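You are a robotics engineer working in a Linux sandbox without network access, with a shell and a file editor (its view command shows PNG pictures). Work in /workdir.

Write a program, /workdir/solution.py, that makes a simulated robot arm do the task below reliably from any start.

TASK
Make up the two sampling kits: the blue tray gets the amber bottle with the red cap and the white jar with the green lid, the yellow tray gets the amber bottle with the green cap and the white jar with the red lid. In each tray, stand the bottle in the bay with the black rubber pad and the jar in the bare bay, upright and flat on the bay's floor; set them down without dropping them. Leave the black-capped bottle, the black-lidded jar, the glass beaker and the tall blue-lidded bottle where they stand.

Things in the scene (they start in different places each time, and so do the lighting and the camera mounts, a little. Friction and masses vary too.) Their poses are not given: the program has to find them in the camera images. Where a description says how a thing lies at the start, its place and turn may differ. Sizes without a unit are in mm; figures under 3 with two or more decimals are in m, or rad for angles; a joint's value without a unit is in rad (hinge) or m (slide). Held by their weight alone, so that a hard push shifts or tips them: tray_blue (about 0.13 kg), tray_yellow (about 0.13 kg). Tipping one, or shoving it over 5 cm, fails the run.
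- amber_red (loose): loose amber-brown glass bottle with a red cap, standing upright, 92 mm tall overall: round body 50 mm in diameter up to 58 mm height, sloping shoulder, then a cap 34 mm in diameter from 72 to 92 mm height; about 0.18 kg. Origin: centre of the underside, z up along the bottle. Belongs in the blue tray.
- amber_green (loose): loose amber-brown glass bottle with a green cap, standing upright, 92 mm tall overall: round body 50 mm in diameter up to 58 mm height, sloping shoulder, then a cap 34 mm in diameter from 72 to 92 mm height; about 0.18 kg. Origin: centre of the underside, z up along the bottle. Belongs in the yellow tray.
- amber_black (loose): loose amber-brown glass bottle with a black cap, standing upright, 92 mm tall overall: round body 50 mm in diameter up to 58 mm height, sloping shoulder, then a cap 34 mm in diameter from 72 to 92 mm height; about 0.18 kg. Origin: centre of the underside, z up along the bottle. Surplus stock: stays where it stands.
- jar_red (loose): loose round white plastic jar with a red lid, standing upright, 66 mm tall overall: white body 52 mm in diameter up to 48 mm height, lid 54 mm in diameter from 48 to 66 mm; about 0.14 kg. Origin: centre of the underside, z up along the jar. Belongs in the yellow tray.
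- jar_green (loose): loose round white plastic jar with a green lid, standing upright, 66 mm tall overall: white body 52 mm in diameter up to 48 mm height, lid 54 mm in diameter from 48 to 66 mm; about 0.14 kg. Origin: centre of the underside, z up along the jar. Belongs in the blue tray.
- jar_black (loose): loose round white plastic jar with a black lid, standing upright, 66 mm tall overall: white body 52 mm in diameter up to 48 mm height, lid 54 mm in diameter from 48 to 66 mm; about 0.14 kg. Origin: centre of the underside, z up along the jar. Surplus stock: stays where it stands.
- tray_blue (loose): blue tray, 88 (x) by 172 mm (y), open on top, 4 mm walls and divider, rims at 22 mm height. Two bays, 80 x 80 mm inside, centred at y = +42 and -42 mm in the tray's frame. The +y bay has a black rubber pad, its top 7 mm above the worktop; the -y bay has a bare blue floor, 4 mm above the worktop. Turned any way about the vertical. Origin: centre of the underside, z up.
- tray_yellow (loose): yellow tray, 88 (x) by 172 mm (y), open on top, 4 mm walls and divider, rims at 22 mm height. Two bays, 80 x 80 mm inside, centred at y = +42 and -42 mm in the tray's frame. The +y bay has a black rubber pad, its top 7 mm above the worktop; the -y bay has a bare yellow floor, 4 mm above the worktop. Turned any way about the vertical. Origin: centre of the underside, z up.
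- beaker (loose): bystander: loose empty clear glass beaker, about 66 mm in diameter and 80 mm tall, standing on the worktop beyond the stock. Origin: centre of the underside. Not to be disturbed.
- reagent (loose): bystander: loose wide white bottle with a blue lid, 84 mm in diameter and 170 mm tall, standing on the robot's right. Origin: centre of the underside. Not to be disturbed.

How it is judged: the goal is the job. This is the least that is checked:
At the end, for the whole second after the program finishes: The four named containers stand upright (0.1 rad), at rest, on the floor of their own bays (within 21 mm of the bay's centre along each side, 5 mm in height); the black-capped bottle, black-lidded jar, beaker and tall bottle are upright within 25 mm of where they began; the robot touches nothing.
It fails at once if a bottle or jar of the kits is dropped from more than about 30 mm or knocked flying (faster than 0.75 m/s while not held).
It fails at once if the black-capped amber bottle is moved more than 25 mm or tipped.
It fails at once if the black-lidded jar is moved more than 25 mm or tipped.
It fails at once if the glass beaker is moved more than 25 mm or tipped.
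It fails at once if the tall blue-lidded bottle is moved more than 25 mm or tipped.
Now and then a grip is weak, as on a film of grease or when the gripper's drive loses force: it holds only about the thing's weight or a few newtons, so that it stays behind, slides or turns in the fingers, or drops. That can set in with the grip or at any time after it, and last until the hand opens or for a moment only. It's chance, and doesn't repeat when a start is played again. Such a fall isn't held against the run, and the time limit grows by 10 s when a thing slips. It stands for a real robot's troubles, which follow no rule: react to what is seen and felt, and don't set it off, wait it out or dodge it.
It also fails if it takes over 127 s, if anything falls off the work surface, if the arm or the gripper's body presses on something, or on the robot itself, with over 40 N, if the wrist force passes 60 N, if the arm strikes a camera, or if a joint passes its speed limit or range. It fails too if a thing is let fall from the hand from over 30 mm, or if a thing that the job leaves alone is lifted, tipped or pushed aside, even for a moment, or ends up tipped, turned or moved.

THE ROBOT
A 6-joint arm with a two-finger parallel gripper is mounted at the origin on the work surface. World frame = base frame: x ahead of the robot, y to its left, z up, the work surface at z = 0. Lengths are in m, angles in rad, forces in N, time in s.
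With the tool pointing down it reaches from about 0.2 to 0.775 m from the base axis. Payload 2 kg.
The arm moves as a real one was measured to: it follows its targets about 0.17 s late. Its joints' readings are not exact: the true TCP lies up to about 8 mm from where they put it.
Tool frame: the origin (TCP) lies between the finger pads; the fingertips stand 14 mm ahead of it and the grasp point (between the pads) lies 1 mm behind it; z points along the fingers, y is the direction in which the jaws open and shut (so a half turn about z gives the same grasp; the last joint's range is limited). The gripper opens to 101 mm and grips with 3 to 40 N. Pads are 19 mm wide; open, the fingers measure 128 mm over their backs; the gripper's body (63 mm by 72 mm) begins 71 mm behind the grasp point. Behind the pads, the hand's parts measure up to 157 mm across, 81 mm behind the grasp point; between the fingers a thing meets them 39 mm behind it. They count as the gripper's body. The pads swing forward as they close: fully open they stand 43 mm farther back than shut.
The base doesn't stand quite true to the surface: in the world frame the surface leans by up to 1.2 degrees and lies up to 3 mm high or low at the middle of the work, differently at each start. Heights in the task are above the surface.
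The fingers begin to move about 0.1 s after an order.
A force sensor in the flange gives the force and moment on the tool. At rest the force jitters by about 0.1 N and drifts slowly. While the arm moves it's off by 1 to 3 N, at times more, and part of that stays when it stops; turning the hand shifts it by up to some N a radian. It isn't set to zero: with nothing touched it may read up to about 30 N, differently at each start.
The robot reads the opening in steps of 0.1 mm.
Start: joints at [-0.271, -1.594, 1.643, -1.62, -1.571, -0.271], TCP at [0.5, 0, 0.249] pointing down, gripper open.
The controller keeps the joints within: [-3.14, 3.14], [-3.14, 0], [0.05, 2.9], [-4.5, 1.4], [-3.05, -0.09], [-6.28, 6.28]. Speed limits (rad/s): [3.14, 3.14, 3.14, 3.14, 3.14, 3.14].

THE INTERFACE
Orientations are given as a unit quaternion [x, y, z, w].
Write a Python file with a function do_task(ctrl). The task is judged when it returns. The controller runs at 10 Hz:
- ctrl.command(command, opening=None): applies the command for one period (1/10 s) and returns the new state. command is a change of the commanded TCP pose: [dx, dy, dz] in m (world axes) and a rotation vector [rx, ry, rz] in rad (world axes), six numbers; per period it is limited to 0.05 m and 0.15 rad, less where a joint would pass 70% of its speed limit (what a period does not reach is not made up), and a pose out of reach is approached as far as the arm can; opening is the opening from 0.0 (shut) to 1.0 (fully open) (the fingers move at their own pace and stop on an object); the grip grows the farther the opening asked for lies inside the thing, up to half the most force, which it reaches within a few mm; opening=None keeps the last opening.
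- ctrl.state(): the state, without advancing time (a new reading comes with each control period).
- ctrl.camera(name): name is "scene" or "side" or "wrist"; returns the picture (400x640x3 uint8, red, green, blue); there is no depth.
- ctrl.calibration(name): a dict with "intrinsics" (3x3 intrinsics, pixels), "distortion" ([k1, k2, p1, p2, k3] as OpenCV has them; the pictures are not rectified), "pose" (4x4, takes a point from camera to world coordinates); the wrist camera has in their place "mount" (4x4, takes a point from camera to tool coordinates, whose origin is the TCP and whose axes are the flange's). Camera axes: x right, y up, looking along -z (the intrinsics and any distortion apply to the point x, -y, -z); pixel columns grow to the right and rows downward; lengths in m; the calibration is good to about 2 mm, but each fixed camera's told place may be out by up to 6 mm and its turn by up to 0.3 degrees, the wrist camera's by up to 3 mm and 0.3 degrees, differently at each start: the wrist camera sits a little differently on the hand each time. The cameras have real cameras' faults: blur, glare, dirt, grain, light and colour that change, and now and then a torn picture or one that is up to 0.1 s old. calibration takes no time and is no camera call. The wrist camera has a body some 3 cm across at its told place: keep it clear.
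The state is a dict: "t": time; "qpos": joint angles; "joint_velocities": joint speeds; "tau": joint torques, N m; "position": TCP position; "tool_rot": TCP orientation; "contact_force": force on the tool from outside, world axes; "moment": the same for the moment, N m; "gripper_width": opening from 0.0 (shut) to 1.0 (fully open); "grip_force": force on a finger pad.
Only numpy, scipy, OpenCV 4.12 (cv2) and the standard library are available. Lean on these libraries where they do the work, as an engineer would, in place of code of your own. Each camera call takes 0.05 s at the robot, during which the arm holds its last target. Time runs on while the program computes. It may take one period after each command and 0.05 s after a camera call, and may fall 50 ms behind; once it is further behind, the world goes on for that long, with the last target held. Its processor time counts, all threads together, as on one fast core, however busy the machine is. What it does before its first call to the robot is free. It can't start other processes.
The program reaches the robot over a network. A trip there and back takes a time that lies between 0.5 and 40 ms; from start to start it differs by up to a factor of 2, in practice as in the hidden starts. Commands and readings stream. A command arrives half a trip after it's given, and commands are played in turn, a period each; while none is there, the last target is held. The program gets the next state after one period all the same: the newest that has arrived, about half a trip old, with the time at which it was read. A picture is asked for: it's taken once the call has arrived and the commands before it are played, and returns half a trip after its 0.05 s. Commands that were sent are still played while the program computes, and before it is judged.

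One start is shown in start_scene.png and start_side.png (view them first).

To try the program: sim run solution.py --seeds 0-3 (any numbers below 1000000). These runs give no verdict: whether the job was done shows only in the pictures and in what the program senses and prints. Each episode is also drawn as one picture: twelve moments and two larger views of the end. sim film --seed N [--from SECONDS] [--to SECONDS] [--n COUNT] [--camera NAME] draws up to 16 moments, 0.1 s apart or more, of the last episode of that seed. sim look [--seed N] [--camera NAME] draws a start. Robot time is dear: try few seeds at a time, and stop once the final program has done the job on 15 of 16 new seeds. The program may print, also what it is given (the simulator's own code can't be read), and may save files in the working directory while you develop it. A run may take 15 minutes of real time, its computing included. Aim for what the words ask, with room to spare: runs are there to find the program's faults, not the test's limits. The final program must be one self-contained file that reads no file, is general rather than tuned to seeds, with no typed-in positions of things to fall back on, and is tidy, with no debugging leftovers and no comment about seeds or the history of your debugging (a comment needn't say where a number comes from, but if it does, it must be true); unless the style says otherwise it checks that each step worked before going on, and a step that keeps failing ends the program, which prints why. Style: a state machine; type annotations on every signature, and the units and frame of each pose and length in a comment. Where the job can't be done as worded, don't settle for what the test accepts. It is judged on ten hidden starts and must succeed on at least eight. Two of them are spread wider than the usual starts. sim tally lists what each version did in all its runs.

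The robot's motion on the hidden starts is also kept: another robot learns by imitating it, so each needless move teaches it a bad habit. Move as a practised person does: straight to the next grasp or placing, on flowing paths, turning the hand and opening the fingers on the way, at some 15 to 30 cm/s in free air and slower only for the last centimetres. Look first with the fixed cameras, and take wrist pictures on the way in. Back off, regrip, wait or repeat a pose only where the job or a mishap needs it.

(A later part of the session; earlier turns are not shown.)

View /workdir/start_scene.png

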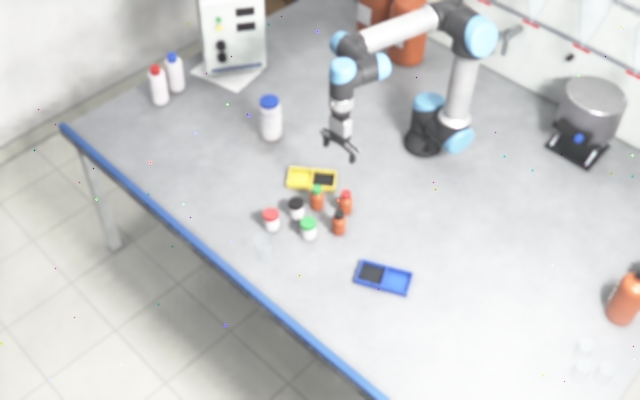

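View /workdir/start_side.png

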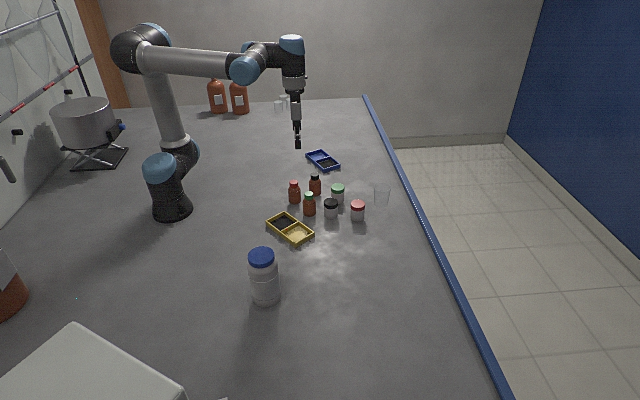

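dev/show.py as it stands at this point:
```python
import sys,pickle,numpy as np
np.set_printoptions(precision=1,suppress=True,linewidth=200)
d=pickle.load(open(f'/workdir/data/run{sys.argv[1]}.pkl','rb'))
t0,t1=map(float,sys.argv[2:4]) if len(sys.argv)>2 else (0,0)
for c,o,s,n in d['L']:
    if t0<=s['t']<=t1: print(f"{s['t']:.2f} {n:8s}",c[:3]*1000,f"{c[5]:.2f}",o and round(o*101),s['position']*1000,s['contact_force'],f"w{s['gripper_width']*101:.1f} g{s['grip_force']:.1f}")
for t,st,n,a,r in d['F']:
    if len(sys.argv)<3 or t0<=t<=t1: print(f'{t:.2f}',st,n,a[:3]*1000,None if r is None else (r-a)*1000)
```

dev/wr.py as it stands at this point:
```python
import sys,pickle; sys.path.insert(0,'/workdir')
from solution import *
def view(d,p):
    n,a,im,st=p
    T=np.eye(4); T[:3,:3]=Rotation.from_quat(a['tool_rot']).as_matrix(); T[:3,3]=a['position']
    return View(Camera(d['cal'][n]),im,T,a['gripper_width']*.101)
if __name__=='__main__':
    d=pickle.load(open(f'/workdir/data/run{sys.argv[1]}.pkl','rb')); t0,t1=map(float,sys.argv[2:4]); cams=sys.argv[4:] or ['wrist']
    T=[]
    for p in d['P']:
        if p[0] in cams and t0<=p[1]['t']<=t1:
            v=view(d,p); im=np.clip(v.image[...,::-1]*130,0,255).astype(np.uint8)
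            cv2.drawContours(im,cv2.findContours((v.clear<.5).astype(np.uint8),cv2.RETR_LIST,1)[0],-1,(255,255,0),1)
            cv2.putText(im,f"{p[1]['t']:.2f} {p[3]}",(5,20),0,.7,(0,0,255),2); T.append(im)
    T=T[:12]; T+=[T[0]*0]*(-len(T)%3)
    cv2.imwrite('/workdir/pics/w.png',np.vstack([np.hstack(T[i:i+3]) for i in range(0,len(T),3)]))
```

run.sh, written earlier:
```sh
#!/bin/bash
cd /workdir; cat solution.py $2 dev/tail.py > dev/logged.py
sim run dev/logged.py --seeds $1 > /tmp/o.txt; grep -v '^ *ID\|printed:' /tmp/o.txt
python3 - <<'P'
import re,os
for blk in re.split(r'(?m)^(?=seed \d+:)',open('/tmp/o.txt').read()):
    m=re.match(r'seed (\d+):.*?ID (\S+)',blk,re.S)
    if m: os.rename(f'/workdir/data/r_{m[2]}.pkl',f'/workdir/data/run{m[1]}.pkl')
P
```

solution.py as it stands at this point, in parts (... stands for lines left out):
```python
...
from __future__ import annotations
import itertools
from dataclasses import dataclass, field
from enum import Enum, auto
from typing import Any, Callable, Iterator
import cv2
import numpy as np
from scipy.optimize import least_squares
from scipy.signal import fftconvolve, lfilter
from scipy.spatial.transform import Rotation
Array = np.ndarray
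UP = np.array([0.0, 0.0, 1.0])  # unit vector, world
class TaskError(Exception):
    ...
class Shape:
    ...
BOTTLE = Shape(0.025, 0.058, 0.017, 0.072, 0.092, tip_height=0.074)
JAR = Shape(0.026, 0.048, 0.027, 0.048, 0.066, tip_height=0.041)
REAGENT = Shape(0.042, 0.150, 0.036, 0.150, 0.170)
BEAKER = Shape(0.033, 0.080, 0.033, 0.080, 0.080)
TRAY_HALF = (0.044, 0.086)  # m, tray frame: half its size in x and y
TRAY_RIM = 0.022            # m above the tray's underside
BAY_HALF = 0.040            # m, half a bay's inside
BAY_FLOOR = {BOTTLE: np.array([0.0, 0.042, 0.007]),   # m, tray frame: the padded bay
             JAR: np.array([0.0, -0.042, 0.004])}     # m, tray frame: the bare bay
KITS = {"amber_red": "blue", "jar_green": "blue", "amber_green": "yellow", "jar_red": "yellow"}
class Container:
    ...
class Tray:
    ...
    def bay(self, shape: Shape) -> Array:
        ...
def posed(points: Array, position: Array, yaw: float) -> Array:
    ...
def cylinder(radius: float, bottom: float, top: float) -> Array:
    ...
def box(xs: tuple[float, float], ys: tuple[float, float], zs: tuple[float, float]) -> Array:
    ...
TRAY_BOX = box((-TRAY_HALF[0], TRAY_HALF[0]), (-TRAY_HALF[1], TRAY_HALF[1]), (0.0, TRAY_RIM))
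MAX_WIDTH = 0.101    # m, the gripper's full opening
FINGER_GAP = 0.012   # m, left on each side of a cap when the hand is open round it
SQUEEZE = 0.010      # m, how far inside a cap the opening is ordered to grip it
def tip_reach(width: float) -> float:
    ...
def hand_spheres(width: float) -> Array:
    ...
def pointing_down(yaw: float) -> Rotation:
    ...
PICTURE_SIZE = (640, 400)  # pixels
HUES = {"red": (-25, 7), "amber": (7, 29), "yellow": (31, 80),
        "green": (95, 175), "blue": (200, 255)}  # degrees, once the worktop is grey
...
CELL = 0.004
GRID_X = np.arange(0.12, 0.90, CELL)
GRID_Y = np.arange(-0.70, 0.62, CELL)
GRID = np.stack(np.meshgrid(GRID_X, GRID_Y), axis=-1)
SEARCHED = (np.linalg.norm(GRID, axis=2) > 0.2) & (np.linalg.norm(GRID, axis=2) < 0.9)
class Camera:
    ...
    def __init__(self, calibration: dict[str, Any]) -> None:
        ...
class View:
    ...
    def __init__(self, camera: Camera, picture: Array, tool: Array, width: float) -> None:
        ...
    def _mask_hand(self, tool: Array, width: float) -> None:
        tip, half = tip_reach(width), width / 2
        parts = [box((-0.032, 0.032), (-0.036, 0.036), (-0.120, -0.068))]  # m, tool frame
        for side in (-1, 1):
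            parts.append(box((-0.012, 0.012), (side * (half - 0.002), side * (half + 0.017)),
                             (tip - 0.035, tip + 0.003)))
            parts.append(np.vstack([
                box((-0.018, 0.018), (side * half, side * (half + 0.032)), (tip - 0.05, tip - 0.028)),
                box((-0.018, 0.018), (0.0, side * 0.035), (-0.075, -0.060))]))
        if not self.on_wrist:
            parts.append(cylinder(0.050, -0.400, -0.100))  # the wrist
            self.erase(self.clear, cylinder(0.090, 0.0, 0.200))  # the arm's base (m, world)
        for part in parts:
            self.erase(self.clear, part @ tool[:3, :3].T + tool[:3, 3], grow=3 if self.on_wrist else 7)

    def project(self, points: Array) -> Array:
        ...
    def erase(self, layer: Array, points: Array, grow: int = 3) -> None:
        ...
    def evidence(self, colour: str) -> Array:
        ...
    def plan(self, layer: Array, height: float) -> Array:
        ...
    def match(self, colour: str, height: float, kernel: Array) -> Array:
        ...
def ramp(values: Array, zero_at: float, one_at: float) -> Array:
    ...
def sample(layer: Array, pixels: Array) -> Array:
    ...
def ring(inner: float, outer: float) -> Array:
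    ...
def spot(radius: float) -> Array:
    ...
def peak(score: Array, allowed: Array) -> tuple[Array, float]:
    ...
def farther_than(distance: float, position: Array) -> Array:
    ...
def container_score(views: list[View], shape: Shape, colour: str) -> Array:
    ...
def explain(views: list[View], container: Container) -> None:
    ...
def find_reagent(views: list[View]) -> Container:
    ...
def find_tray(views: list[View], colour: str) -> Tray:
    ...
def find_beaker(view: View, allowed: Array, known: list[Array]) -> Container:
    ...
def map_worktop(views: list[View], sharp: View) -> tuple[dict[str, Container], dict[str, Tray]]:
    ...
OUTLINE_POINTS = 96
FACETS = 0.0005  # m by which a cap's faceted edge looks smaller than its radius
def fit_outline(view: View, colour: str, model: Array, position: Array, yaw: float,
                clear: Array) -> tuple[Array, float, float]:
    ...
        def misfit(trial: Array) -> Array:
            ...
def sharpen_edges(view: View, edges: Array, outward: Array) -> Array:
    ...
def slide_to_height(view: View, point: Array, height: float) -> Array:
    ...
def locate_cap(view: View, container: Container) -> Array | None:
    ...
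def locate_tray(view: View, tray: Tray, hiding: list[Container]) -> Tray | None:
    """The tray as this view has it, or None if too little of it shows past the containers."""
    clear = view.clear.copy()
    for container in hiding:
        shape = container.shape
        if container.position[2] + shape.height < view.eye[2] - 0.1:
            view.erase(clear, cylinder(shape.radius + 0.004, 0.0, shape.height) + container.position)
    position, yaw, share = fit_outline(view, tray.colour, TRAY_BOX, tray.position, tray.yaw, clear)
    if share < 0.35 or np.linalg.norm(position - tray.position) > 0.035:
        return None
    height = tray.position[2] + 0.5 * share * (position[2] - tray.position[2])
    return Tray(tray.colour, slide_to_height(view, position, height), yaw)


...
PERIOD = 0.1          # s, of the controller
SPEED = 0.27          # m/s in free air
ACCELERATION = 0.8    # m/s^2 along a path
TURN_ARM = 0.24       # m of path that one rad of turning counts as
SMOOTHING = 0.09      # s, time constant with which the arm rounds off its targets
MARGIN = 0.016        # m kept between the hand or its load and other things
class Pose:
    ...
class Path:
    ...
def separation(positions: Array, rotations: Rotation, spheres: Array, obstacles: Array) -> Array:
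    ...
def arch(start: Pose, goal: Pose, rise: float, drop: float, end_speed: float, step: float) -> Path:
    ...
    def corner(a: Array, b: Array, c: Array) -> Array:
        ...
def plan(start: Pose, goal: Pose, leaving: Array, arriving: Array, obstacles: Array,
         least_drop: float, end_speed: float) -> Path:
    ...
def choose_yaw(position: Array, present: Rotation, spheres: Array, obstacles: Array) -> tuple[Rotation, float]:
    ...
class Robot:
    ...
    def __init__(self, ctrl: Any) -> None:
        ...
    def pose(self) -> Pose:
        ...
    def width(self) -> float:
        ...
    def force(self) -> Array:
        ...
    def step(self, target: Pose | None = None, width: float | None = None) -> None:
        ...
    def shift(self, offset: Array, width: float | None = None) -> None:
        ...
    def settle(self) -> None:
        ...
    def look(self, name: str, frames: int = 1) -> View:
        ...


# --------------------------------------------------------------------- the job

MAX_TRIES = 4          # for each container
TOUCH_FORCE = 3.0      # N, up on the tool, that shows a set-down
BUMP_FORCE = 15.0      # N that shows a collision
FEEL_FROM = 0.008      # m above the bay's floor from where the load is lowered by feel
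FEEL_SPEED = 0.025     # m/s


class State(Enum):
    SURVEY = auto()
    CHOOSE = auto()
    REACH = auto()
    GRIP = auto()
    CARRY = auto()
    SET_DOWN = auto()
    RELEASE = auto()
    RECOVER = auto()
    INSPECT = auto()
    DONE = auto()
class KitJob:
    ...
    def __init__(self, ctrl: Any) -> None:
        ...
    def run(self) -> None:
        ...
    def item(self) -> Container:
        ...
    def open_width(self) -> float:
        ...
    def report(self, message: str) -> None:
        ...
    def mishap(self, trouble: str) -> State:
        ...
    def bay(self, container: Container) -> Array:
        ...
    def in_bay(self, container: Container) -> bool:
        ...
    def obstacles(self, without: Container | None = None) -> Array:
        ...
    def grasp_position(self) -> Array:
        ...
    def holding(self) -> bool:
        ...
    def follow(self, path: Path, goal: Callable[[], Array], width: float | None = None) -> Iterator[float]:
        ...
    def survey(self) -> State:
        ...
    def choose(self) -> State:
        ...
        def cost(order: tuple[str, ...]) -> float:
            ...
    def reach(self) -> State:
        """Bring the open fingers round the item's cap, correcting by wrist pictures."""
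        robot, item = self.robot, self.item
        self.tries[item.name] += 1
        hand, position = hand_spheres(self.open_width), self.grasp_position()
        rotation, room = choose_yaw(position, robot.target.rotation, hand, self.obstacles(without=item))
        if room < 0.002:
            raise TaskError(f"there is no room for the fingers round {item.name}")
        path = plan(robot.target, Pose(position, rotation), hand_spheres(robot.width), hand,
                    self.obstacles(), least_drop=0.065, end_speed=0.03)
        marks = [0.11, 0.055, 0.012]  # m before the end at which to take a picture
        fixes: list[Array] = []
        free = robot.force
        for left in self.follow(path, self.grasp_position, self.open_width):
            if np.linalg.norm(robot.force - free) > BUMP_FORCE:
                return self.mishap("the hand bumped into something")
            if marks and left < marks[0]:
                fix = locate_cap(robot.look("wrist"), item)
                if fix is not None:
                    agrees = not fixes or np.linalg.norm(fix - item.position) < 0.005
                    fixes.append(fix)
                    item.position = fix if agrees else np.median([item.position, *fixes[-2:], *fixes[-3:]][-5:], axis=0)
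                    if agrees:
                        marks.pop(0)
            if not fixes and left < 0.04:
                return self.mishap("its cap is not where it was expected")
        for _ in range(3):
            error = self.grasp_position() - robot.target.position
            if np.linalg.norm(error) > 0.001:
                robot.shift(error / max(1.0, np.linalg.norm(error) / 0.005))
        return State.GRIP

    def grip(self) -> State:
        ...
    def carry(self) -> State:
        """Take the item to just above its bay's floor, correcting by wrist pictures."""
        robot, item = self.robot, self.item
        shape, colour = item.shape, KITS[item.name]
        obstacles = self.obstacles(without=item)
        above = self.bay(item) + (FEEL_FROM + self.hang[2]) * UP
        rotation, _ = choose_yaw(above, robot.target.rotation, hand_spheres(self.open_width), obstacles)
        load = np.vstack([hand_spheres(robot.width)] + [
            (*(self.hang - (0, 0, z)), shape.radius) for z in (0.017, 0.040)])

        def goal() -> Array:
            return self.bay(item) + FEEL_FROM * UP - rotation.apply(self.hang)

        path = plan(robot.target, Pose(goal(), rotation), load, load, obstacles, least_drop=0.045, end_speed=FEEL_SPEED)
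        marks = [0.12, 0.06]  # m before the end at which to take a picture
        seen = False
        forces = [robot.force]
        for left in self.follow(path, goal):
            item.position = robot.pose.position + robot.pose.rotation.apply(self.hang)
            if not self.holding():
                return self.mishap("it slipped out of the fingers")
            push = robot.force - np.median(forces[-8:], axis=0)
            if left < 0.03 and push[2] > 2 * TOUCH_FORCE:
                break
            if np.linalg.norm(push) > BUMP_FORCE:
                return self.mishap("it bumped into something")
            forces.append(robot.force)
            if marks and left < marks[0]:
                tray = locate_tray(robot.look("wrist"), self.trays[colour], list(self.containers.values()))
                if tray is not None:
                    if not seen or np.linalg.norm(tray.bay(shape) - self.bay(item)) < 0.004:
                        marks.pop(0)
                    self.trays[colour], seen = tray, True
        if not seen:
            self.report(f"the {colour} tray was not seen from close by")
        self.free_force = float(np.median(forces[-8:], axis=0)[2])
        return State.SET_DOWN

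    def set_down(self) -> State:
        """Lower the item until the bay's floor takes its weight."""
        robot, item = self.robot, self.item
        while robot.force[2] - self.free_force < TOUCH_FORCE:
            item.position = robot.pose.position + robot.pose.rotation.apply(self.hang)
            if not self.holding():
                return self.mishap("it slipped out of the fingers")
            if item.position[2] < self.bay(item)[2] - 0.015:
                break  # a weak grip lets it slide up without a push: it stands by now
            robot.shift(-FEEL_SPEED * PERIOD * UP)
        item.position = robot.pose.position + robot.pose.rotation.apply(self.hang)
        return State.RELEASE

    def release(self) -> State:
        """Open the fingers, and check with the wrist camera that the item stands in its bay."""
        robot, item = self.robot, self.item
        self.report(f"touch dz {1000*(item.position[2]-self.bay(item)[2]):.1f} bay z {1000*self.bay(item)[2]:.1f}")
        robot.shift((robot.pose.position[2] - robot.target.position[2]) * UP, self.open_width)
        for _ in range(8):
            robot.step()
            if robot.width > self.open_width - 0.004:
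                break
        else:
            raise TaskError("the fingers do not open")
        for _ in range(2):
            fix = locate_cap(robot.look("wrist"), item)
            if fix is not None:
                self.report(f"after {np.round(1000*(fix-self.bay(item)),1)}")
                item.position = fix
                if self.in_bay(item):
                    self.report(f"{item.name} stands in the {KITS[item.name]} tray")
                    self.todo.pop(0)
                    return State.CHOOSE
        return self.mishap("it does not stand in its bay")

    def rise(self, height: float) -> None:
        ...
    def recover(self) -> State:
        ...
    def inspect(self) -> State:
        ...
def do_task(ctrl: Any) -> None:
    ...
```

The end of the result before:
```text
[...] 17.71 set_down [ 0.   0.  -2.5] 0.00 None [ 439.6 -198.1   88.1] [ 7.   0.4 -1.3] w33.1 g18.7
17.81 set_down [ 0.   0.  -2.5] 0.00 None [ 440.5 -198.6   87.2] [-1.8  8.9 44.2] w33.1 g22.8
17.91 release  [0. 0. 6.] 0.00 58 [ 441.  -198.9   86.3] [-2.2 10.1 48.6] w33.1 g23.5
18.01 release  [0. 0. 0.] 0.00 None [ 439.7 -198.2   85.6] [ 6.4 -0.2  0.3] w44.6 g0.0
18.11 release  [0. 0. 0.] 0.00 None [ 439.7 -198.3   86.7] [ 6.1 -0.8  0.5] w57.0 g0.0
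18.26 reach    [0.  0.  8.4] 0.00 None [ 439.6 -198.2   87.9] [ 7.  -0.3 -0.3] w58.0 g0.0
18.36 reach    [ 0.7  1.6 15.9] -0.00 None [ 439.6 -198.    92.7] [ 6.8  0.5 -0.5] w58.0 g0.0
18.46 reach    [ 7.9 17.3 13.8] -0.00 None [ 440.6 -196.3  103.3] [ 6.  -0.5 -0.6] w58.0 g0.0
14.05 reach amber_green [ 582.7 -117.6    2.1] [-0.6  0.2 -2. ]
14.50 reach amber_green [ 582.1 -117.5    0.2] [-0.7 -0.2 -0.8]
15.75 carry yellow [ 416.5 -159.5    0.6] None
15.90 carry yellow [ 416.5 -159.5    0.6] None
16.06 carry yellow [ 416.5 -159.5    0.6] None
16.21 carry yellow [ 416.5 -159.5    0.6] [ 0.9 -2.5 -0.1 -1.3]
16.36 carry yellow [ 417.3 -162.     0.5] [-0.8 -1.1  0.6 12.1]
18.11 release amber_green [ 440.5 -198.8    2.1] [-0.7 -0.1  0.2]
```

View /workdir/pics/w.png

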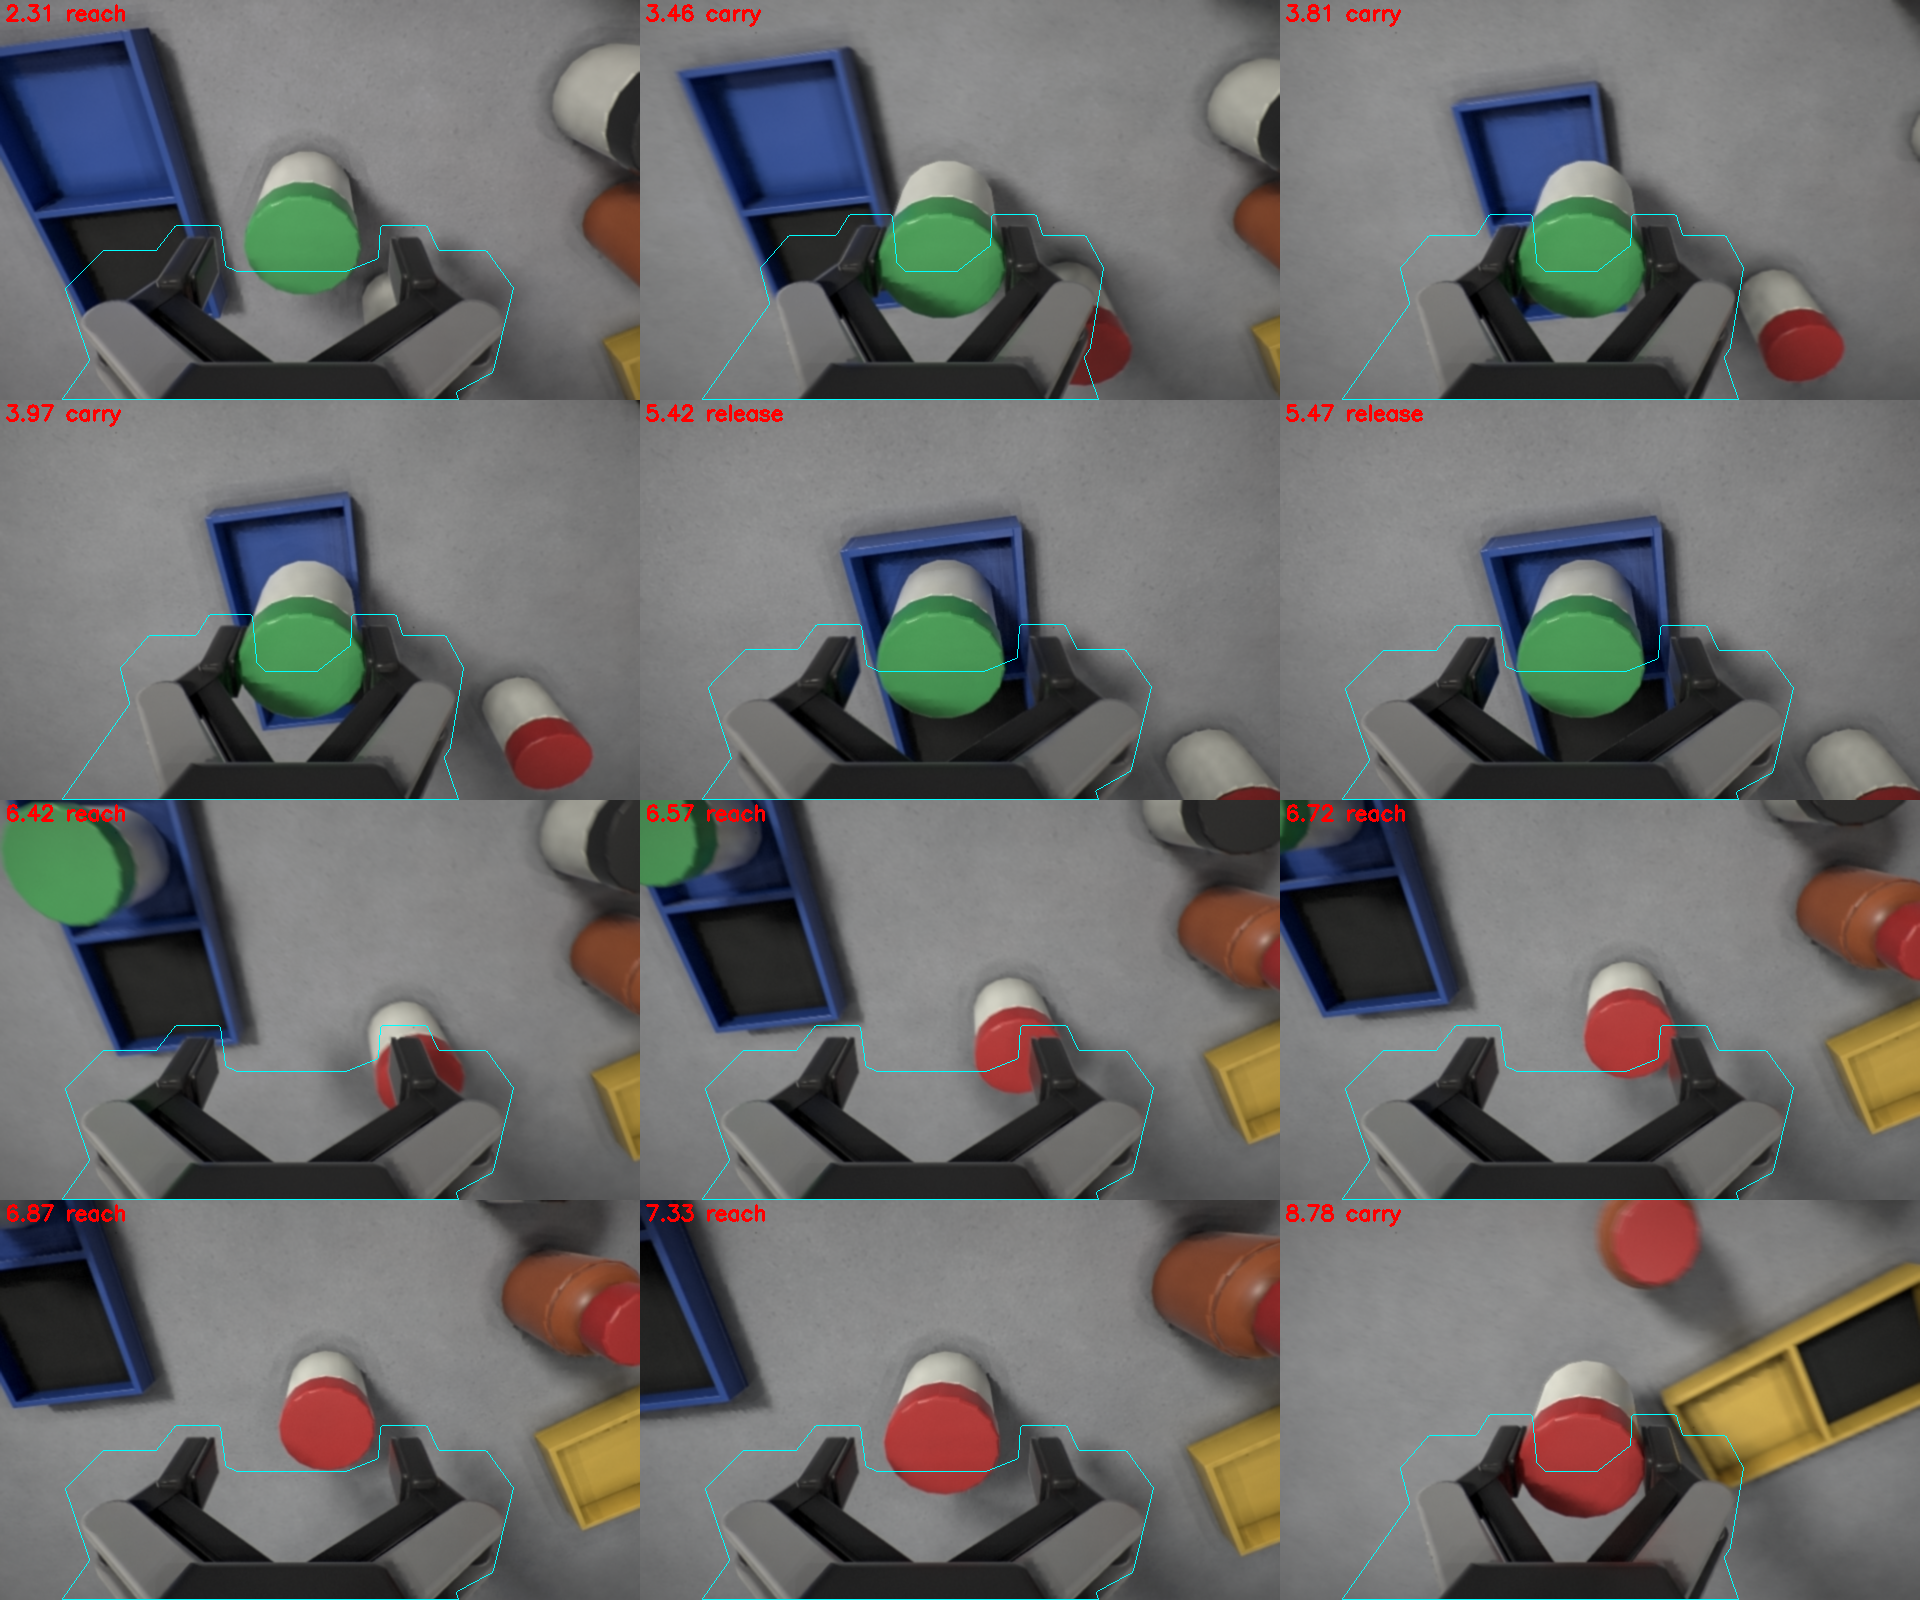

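```bash
cd /workdir; python3 - <<'E'
s=open('solution.py').read()
a=s.index("        parts = [box((-0.032"); b=s.index("        if not self.on_wrist:\n            parts.append")
s=s[:a]+'''        parts = [box((-0.032, 0.032), (-0.036, 0.036), (-0.125, -0.096))]  # m, tool frame
        for side in (-1, 1):  # a finger, its inner link and its outer link
            parts += [box((-0.011, 0.011), (side * half, side * (half + 0.016)), (tip - 0.035, tip + 0.002)),
                      np.vstack([box((-0.008, 0.008), (side * half, side * (half + 0.02)), (tip - 0.045, tip - 0.033)),
                                 box((-0.008, 0.008), (side * 0.002, side * 0.02), (-0.090, -0.078))]),
                      np.vstack([box((-0.016, 0.016), (side * (half + 0.013), side * (half + 0.032)), (tip - 0.055, tip - 0.036)),
                                 box((-0.016, 0.016), (side * 0.015, side * 0.04), (-0.105, -0.090))])]
'''+s[b:]
s=s.replace("if share < 0.35 or np","if share < 0.25 or np")
s=s.replace("marks = [0.11, 0.055, 0.012]","marks = [0.085, 0.05, 0.012]")
s=s.replace("least_drop=0.045, end_speed=FEEL_SPEED","least_drop=0.04, end_speed=0.02")
s=s.replace("FEEL_SPEED = 0.025 ","FEEL_SPEED = 0.015 ").replace("FEEL_FROM = 0.008 ","FEEL_FROM = 0.004 ")
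s=s.replace('''                tray = locate_tray(robot.look("wrist"), self.trays[colour], list(self.containers.values()))
''','''                view = robot.look("wrist")
                fix = locate_cap(view, item)
                if fix is not None:
                    if abs(fix[2] - item.position[2]) < 0.005:  # it has not slid
                        fix = slide_to_height(view, fix + shape.height * UP, item.position[2] + shape.height) - shape.height * UP
                    self.hang = robot.pose.rotation.inv().apply(fix - robot.pose.position)
                tray = locate_tray(view, self.trays[colour], list(self.containers.values()))
''')
s=s.replace("marks = [0.12, 0.06]","marks = [0.10, 0.045]")
s=s.replace('''        while robot.force[2] - self.free_force < TOUCH_FORCE:''','''        eased = robot.width - 0.001
        while robot.force[2] - self.free_force < TOUCH_FORCE:''')
s=s.replace("robot.shift(-FEEL_SPEED * PERIOD * UP)","robot.shift(-FEEL_SPEED * PERIOD * UP, eased)")
s=s.replace("robot.shift((robot.pose.position[2] - robot.target.position[2]) * UP, self.open_width)","robot.shift((robot.pose.position[2] + 0.001 - robot.target.position[2]) * UP, self.open_width)")
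open('solution.py','w').write(s)
E
dev/run.sh 4-7; python3 dev/show.py 4 3 8; python3 dev/wr.py 4 1 12
```

View /workdir/pics/w.png

```text
seed 4: ran (25.86 s, 0.51 s of it while the program computed)
  peaks (forces smoothed over 0.04 s; joint_speed as a share of its limit): {'wrist_N': 37.97, 'joint_speed': 0.24}
      6.2 s  touch dz 0.6 bay z 4.8
      6.5 s  after [ 0.6 -0.3  1. ]
      6.5 s  jar_green stands in the blue tray
     11.0 s  touch dz 1.5 bay z 8.5
     11.3 s  after [-0.4  0.1  1.3]
     11.3 s  amber_red stands in the blue tray
     16.2 s  touch dz -3.2 bay z 12.2
     16.5 s  after [ 0.2  0.3 -3.1]
     16.5 s  amber_green stands in the yellow tray
     21.3 s  touch dz -2.1 bay z 8.6
     21.6 s  jar_red: it does not stand in its bay
     23.6 s  found [ 0.552 -0.196  0.   ] 2.05
     24.6 s  both kits are made up
seed 5: ran (24.97 s, 0.47 s of it while the program computed)
  peaks (forces smoothed over 0.04 s; joint_speed as a share of its limit): {'wrist_N': 21.18, 'joint_speed': 0.28}
      5.7 s  touch dz -5.6 bay z 5.8
      6.0 s  after [-0.6 -1.5 -6.7]
      6.0 s  amber_green stands in the yellow tray
     11.7 s  touch dz -4.1 bay z 3.3
     12.0 s  after [ -6.1  -3.7 -11.9]
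     12.0 s  jar_red stands in the yellow tray
     17.3 s  touch dz 1.9 bay z 6.9
     17.6 s  after [ 0.5 -0.4  2. ]
     17.6 s  jar_green stands in the blue tray
     22.4 s  touch dz -0.3 bay z 11.1
     22.7 s  after [ 0.9 -1.   0.9]
     22.7 s  amber_red stands in the blue tray
     23.6 s  both kits are made up
seed 6: ran (28.86 s, 0.48 s of it while the program computed)
  peaks (forces smoothed over 0.04 s; joint_speed as a share of its limit): {'wrist_N': 18.03, 'joint_speed': 0.18}
      5.3 s  touch dz 1.0 bay z 12.2
      5.7 s  after [ 1.1 -2.2  1.3]
      5.7 s  amber_red stands in the blue tray
     10.9 s  touch dz 3.8 bay z 8.3
     11.2 s  jar_red: it does not stand in its bay
     13.1 s  found [0.488 0.308 0.   ] 2.19
     18.6 s  touch dz -2.1 bay z 10.6
     18.9 s  jar_green: it does not stand in its bay
     20.8 s  found [ 0.62  -0.208  0.   ] 2.37
     26.3 s  touch dz 0.6 bay z 12.9
     26.6 s  after [-0.4 -0.3  0.3]
     26.6 s  amber_green stands in the yellow tray
     27.5 s  both kits are made up
seed 7: ran (28.33 s, 0.38 s of it while the program computed)
  peaks (forces smoothed over 0.04 s; joint_speed as a share of its limit): {'wrist_N': 26.67, 'joint_speed': 0.23}
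      6.0 s  touch dz -3.6 bay z 6.8
      6.2 s  after [ 1.4 -0.3 -1.7]
      6.2 s  amber_red stands in the blue tray
     13.0 s  touch dz 2.4 bay z 9.2
     13.3 s  after [-0.3  0.1  1.4]
     13.3 s  jar_red stands in the yellow tray
     19.2 s  touch dz -2.2 bay z 4.7
     19.5 s  after [ 0.5  0.3 -1.6]
     19.5 s  jar_green stands in the blue tray
     25.8 s  touch dz -2.3 bay z 17.5
     26.1 s  after [-0.2 -0.7 -2. ]
     26.1 s  amber_green stands in the yellow tray
     27.0 s  both kits are made up
seed 4 drawn, picture: /workdir/pics/film_38_4.png
seed 5 drawn, picture: /workdir/pics/film_38_5.png
seed 6 drawn, picture: /workdir/pics/film_38_6.png
seed 7 drawn, picture: /workdir/pics/film_38_7.png
4 run
3.07 grip     [0. 0. 0.] 0.00 44 [528.3 -21.4  48. ] [-16.9  -1.8   1.3] w53.5 g19.4
3.17 carry    [0. 0. 9.] 0.00 None [528.1 -21.3  48.4] [-14.8  -2.2  -7.1] w53.5 g21.0
3.27 carry    [ 0.   0.  16.5] 0.00 None [527.8 -21.2  53.1] [-14.2  -2.   -7.8] w53.5 g21.0
3.37 carry    [ 0.   0.  23.8] 0.00 None [528.  -21.3  64.7] [-13.8  -1.2  -7.4] w53.5 g21.0
3.47 carry    [-0.3  1.1 26.1] -0.00 None [528.3 -21.3  83.2] [-14.3  -2.2  -8.5] w53.5 g21.0
3.57 carry    [-2.1  7.6 24.7] -0.00 None [528.4 -20.4 106.2] [-13.7  -2.8  -6.5] w53.5 g21.0
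3.67 carry    [-5.  18.3 17.4] -0.00 None [527.3 -15.6 130.3] [-15.7  -3.4  -7.4] w53.5 g21.0
3.77 carry    [-6.7 24.5  5.4] -0.00 None [524.1  -3.2 150.5] [-14.4  -2.6  -5.7] w53.5 g21.0
3.87 carry    [-6.9 25.1 -1.6] -0.00 None [518.8  16.2 162.7] [-15.   -2.7  -6. ] w53.5 g21.0
3.97 carry    [-6.8 25.1 -2.9] -0.00 None [512.4  39.3 166.8] [-15.   -3.7  -7.3] w53.5 g21.0
4.07 carry    [-6.8 25.1 -2.9] -0.00 None [505.7  63.8 166.6] [-15.9  -2.   -8.1] w53.5 g21.0
4.17 carry    [-6.8 25.1 -2.9] -0.00 None [498.9  88.6 164.6] [-15.9  -4.7  -6.4] w53.5 g21.0
4.27 carry    [-6.8 25.1 -2.9] -0.00 None [492.  113.6 162. ] [-15.4  -2.6  -8.7] w53.5 g21.0
4.37 carry    [-6.8 25.1 -2.9] -0.00 None [485.2 138.6 159.3] [-15.   -1.7  -7.9] w53.5 g21.0
4.47 carry    [-6.8 25.  -3. ] -0.00 None [478.4 163.6 156.4] [-15.5  -2.   -7.2] w53.5 g21.0
4.57 carry    [-6.7 24.4 -5.3] -0.00 None [471.6 188.6 153.3] [-15.4  -0.6  -7.1] w53.5 g21.0
4.67 carry    [-5.4 19.8 -9.3] -0.00 None [464.9 213.  149. ] [-14.5  -1.1  -6.9] w53.5 g21.0
4.82 carry    [  4.4  13.5 -13.9] -0.00 None [457.4 241.1 139.5] [-15.2  -2.2  -4.8] w53.5 g21.0
4.92 carry    [  0.8   5.8 -14.8] -0.00 None [457.8 253.9 130.2] [-14.6  -0.6  -5.6] w53.5 g21.0
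5.02 carry    [ -0.3   0.9 -13.1] -0.00 None [458.8 262.9 117.4] [-14.6  -1.2  -6.7] w53.5 g21.0
5.17 carry    [-1.6 -3.  -9.6] -0.00 None [458.9 268.4  99.7] [-14.8  -1.1  -6.2] w53.5 g21.0
5.33 carry    [ 1.3  0.4 -8.6] 0.00 None [458.  267.7  88.7] [-15.4  -1.9  -6.3] w53.5 g21.0
5.42 carry    [ 0.   0.  -7.1] 0.00 None [458.3 267.5  81.8] [-15.5  -1.7  -6.4] w53.5 g21.0
5.53 carry    [ 0.   0.  -5.6] 0.00 None [458.6 267.4  74.7] [-15.2  -2.3  -7.3] w53.5 g21.0
5.62 carry    [ 0.   0.  -4.2] 0.00 None [458.7 267.4  68.4] [-15.1  -1.7  -6.9] w53.5 g21.0
5.72 carry    [ 0.   0.  -2.8] 0.00 None [458.7 267.4  63.3] [-14.9  -2.1  -5.9] w53.5 g21.0
5.83 carry    [ 0.   0.  -1.9] 0.00 None [458.7 267.4  59.5] [-15.   -2.3  -6.4] w53.5 g21.0
5.92 set_down [ 0.   0.  -1.5] 0.00 52 [458.7 267.4  56.9] [-15.4  -2.4  -6.7] w53.5 g21.0
6.03 set_down [ 0.   0.  -1.5] 0.00 52 [458.7 267.4  54.9] [-15.1  -2.   -6.7] w53.5 g21.0
6.12 set_down [ 0.   0.  -1.5] 0.00 52 [458.7 267.4  53.2] [-15.1  -2.3  -7.1] w53.5 g21.0
6.22 set_down [ 0.   0.  -1.5] 0.00 52 [458.9 267.4  51.9] [-17.3  -3.6   7.3] w53.5 g21.7
6.33 release  [0.  0.  3.6] 0.00 78 [459.5 267.6  51.8] [-19.8  -5.   15.2] w53.5 g22.2
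6.42 release  [0. 0. 0.] 0.00 None [458.8 267.5  51.7] [-15.6  -2.5  -4.5] w64.8 g0.0
6.53 release  [0. 0. 0.] 0.00 None [458.8 267.4  52.4] [-15.   -2.4  -4.3] w77.1 g0.0
6.67 reach    [0.  0.  8.4] 0.00 None [458.7 267.4  53.3] [-14.9  -2.5  -5.3] w78.0 g0.0
6.78 reach    [ 0.5 -1.4 15.7] 0.00 None [458.7 267.3  58.1] [-15.5  -1.6  -6.7] w78.0 g0.0
6.88 reach    [  6.1 -15.8  15.7] 0.00 None [459.5 265.7  68.8] [-15.1  -1.   -6.4] w78.0 g0.0
6.97 reach    [  8.7 -22.5  10.5] 0.00 58 [463.3 256.9  82.5] [-14.   -1.7  -4.9] w78.0 g0.0
7.08 reach    [  9.1 -23.5   7.6] 0.00 58 [470.  240.2  94.8] [-16.1  -1.9  -4.7] w66.7 g0.0
7.17 reach    [  9.2 -23.8   6.7] 0.00 58 [478.3 219.2 104.5] [-15.4  -2.   -4.5] w58.1 g0.0
7.28 reach    [  9.2 -23.8   6.7] 0.00 58 [487.2 196.4 112.4] [-15.   -1.6  -4.2] w58.0 g0.0
7.38 reach    [  9.2 -23.7   6.7] 0.00 58 [496.2 173.  119.5] [-15.8  -2.4  -5.6] w58.0 g0.0
7.47 reach    [  8.2 -21.3   5.1] 0.00 58 [505.3 149.5 126.2] [-15.2  -1.4  -4.1] w58.0 g0.0
7.58 reach    [  7.  -18.2   1.8] 0.00 58 [513.9 127.2 131.9] [-15.4  -2.   -4.1] w58.0 g0.0
7.72 reach    [ 12.3 -18.9  -2. ] 0.00 58 [524.1 101.  136.3] [-15.   -1.3  -4.6] w58.0 g0.0
7.83 reach    [ 3.4 -8.9 -9.2] 0.00 58 [532.   86.2 135.9] [-14.2  -2.7  -4.4] w58.0 g0.0
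7.97 reach    [  0.4  -1.3 -10.2] 0.00 58 [539.6  70.6 128.7] [-15.2  -1.9  -5.3] w58.0 g0.0
4.67 carry jar_green [464.8 212.9 102.5] None
4.67 carry blue [440. 228.   0.] [  8.4   1.4  -0.7 -48. ]
5.02 carry jar_green [458.7 262.9  71. ] [-0.5 -1.4 -1.8]
5.02 carry blue [448.4 229.4  -0.7] [-1.  -3.9  1.3  2.3]
5.17 carry jar_green [459.3 267.5  53.2] None
5.17 carry blue [447.4 225.5   0.5] [ 1.1  0.5  0.3 -4.2]
6.53 release jar_green [459.3 266.5   5.5] [ 0.6 -0.2  0.3]
7.58 reach amber_red [536.  68.   0.] [ 6.5 -4.   1. ]
7.83 reach amber_red [542.5  64.    1. ] [-0.2  0.4  0.8]
```

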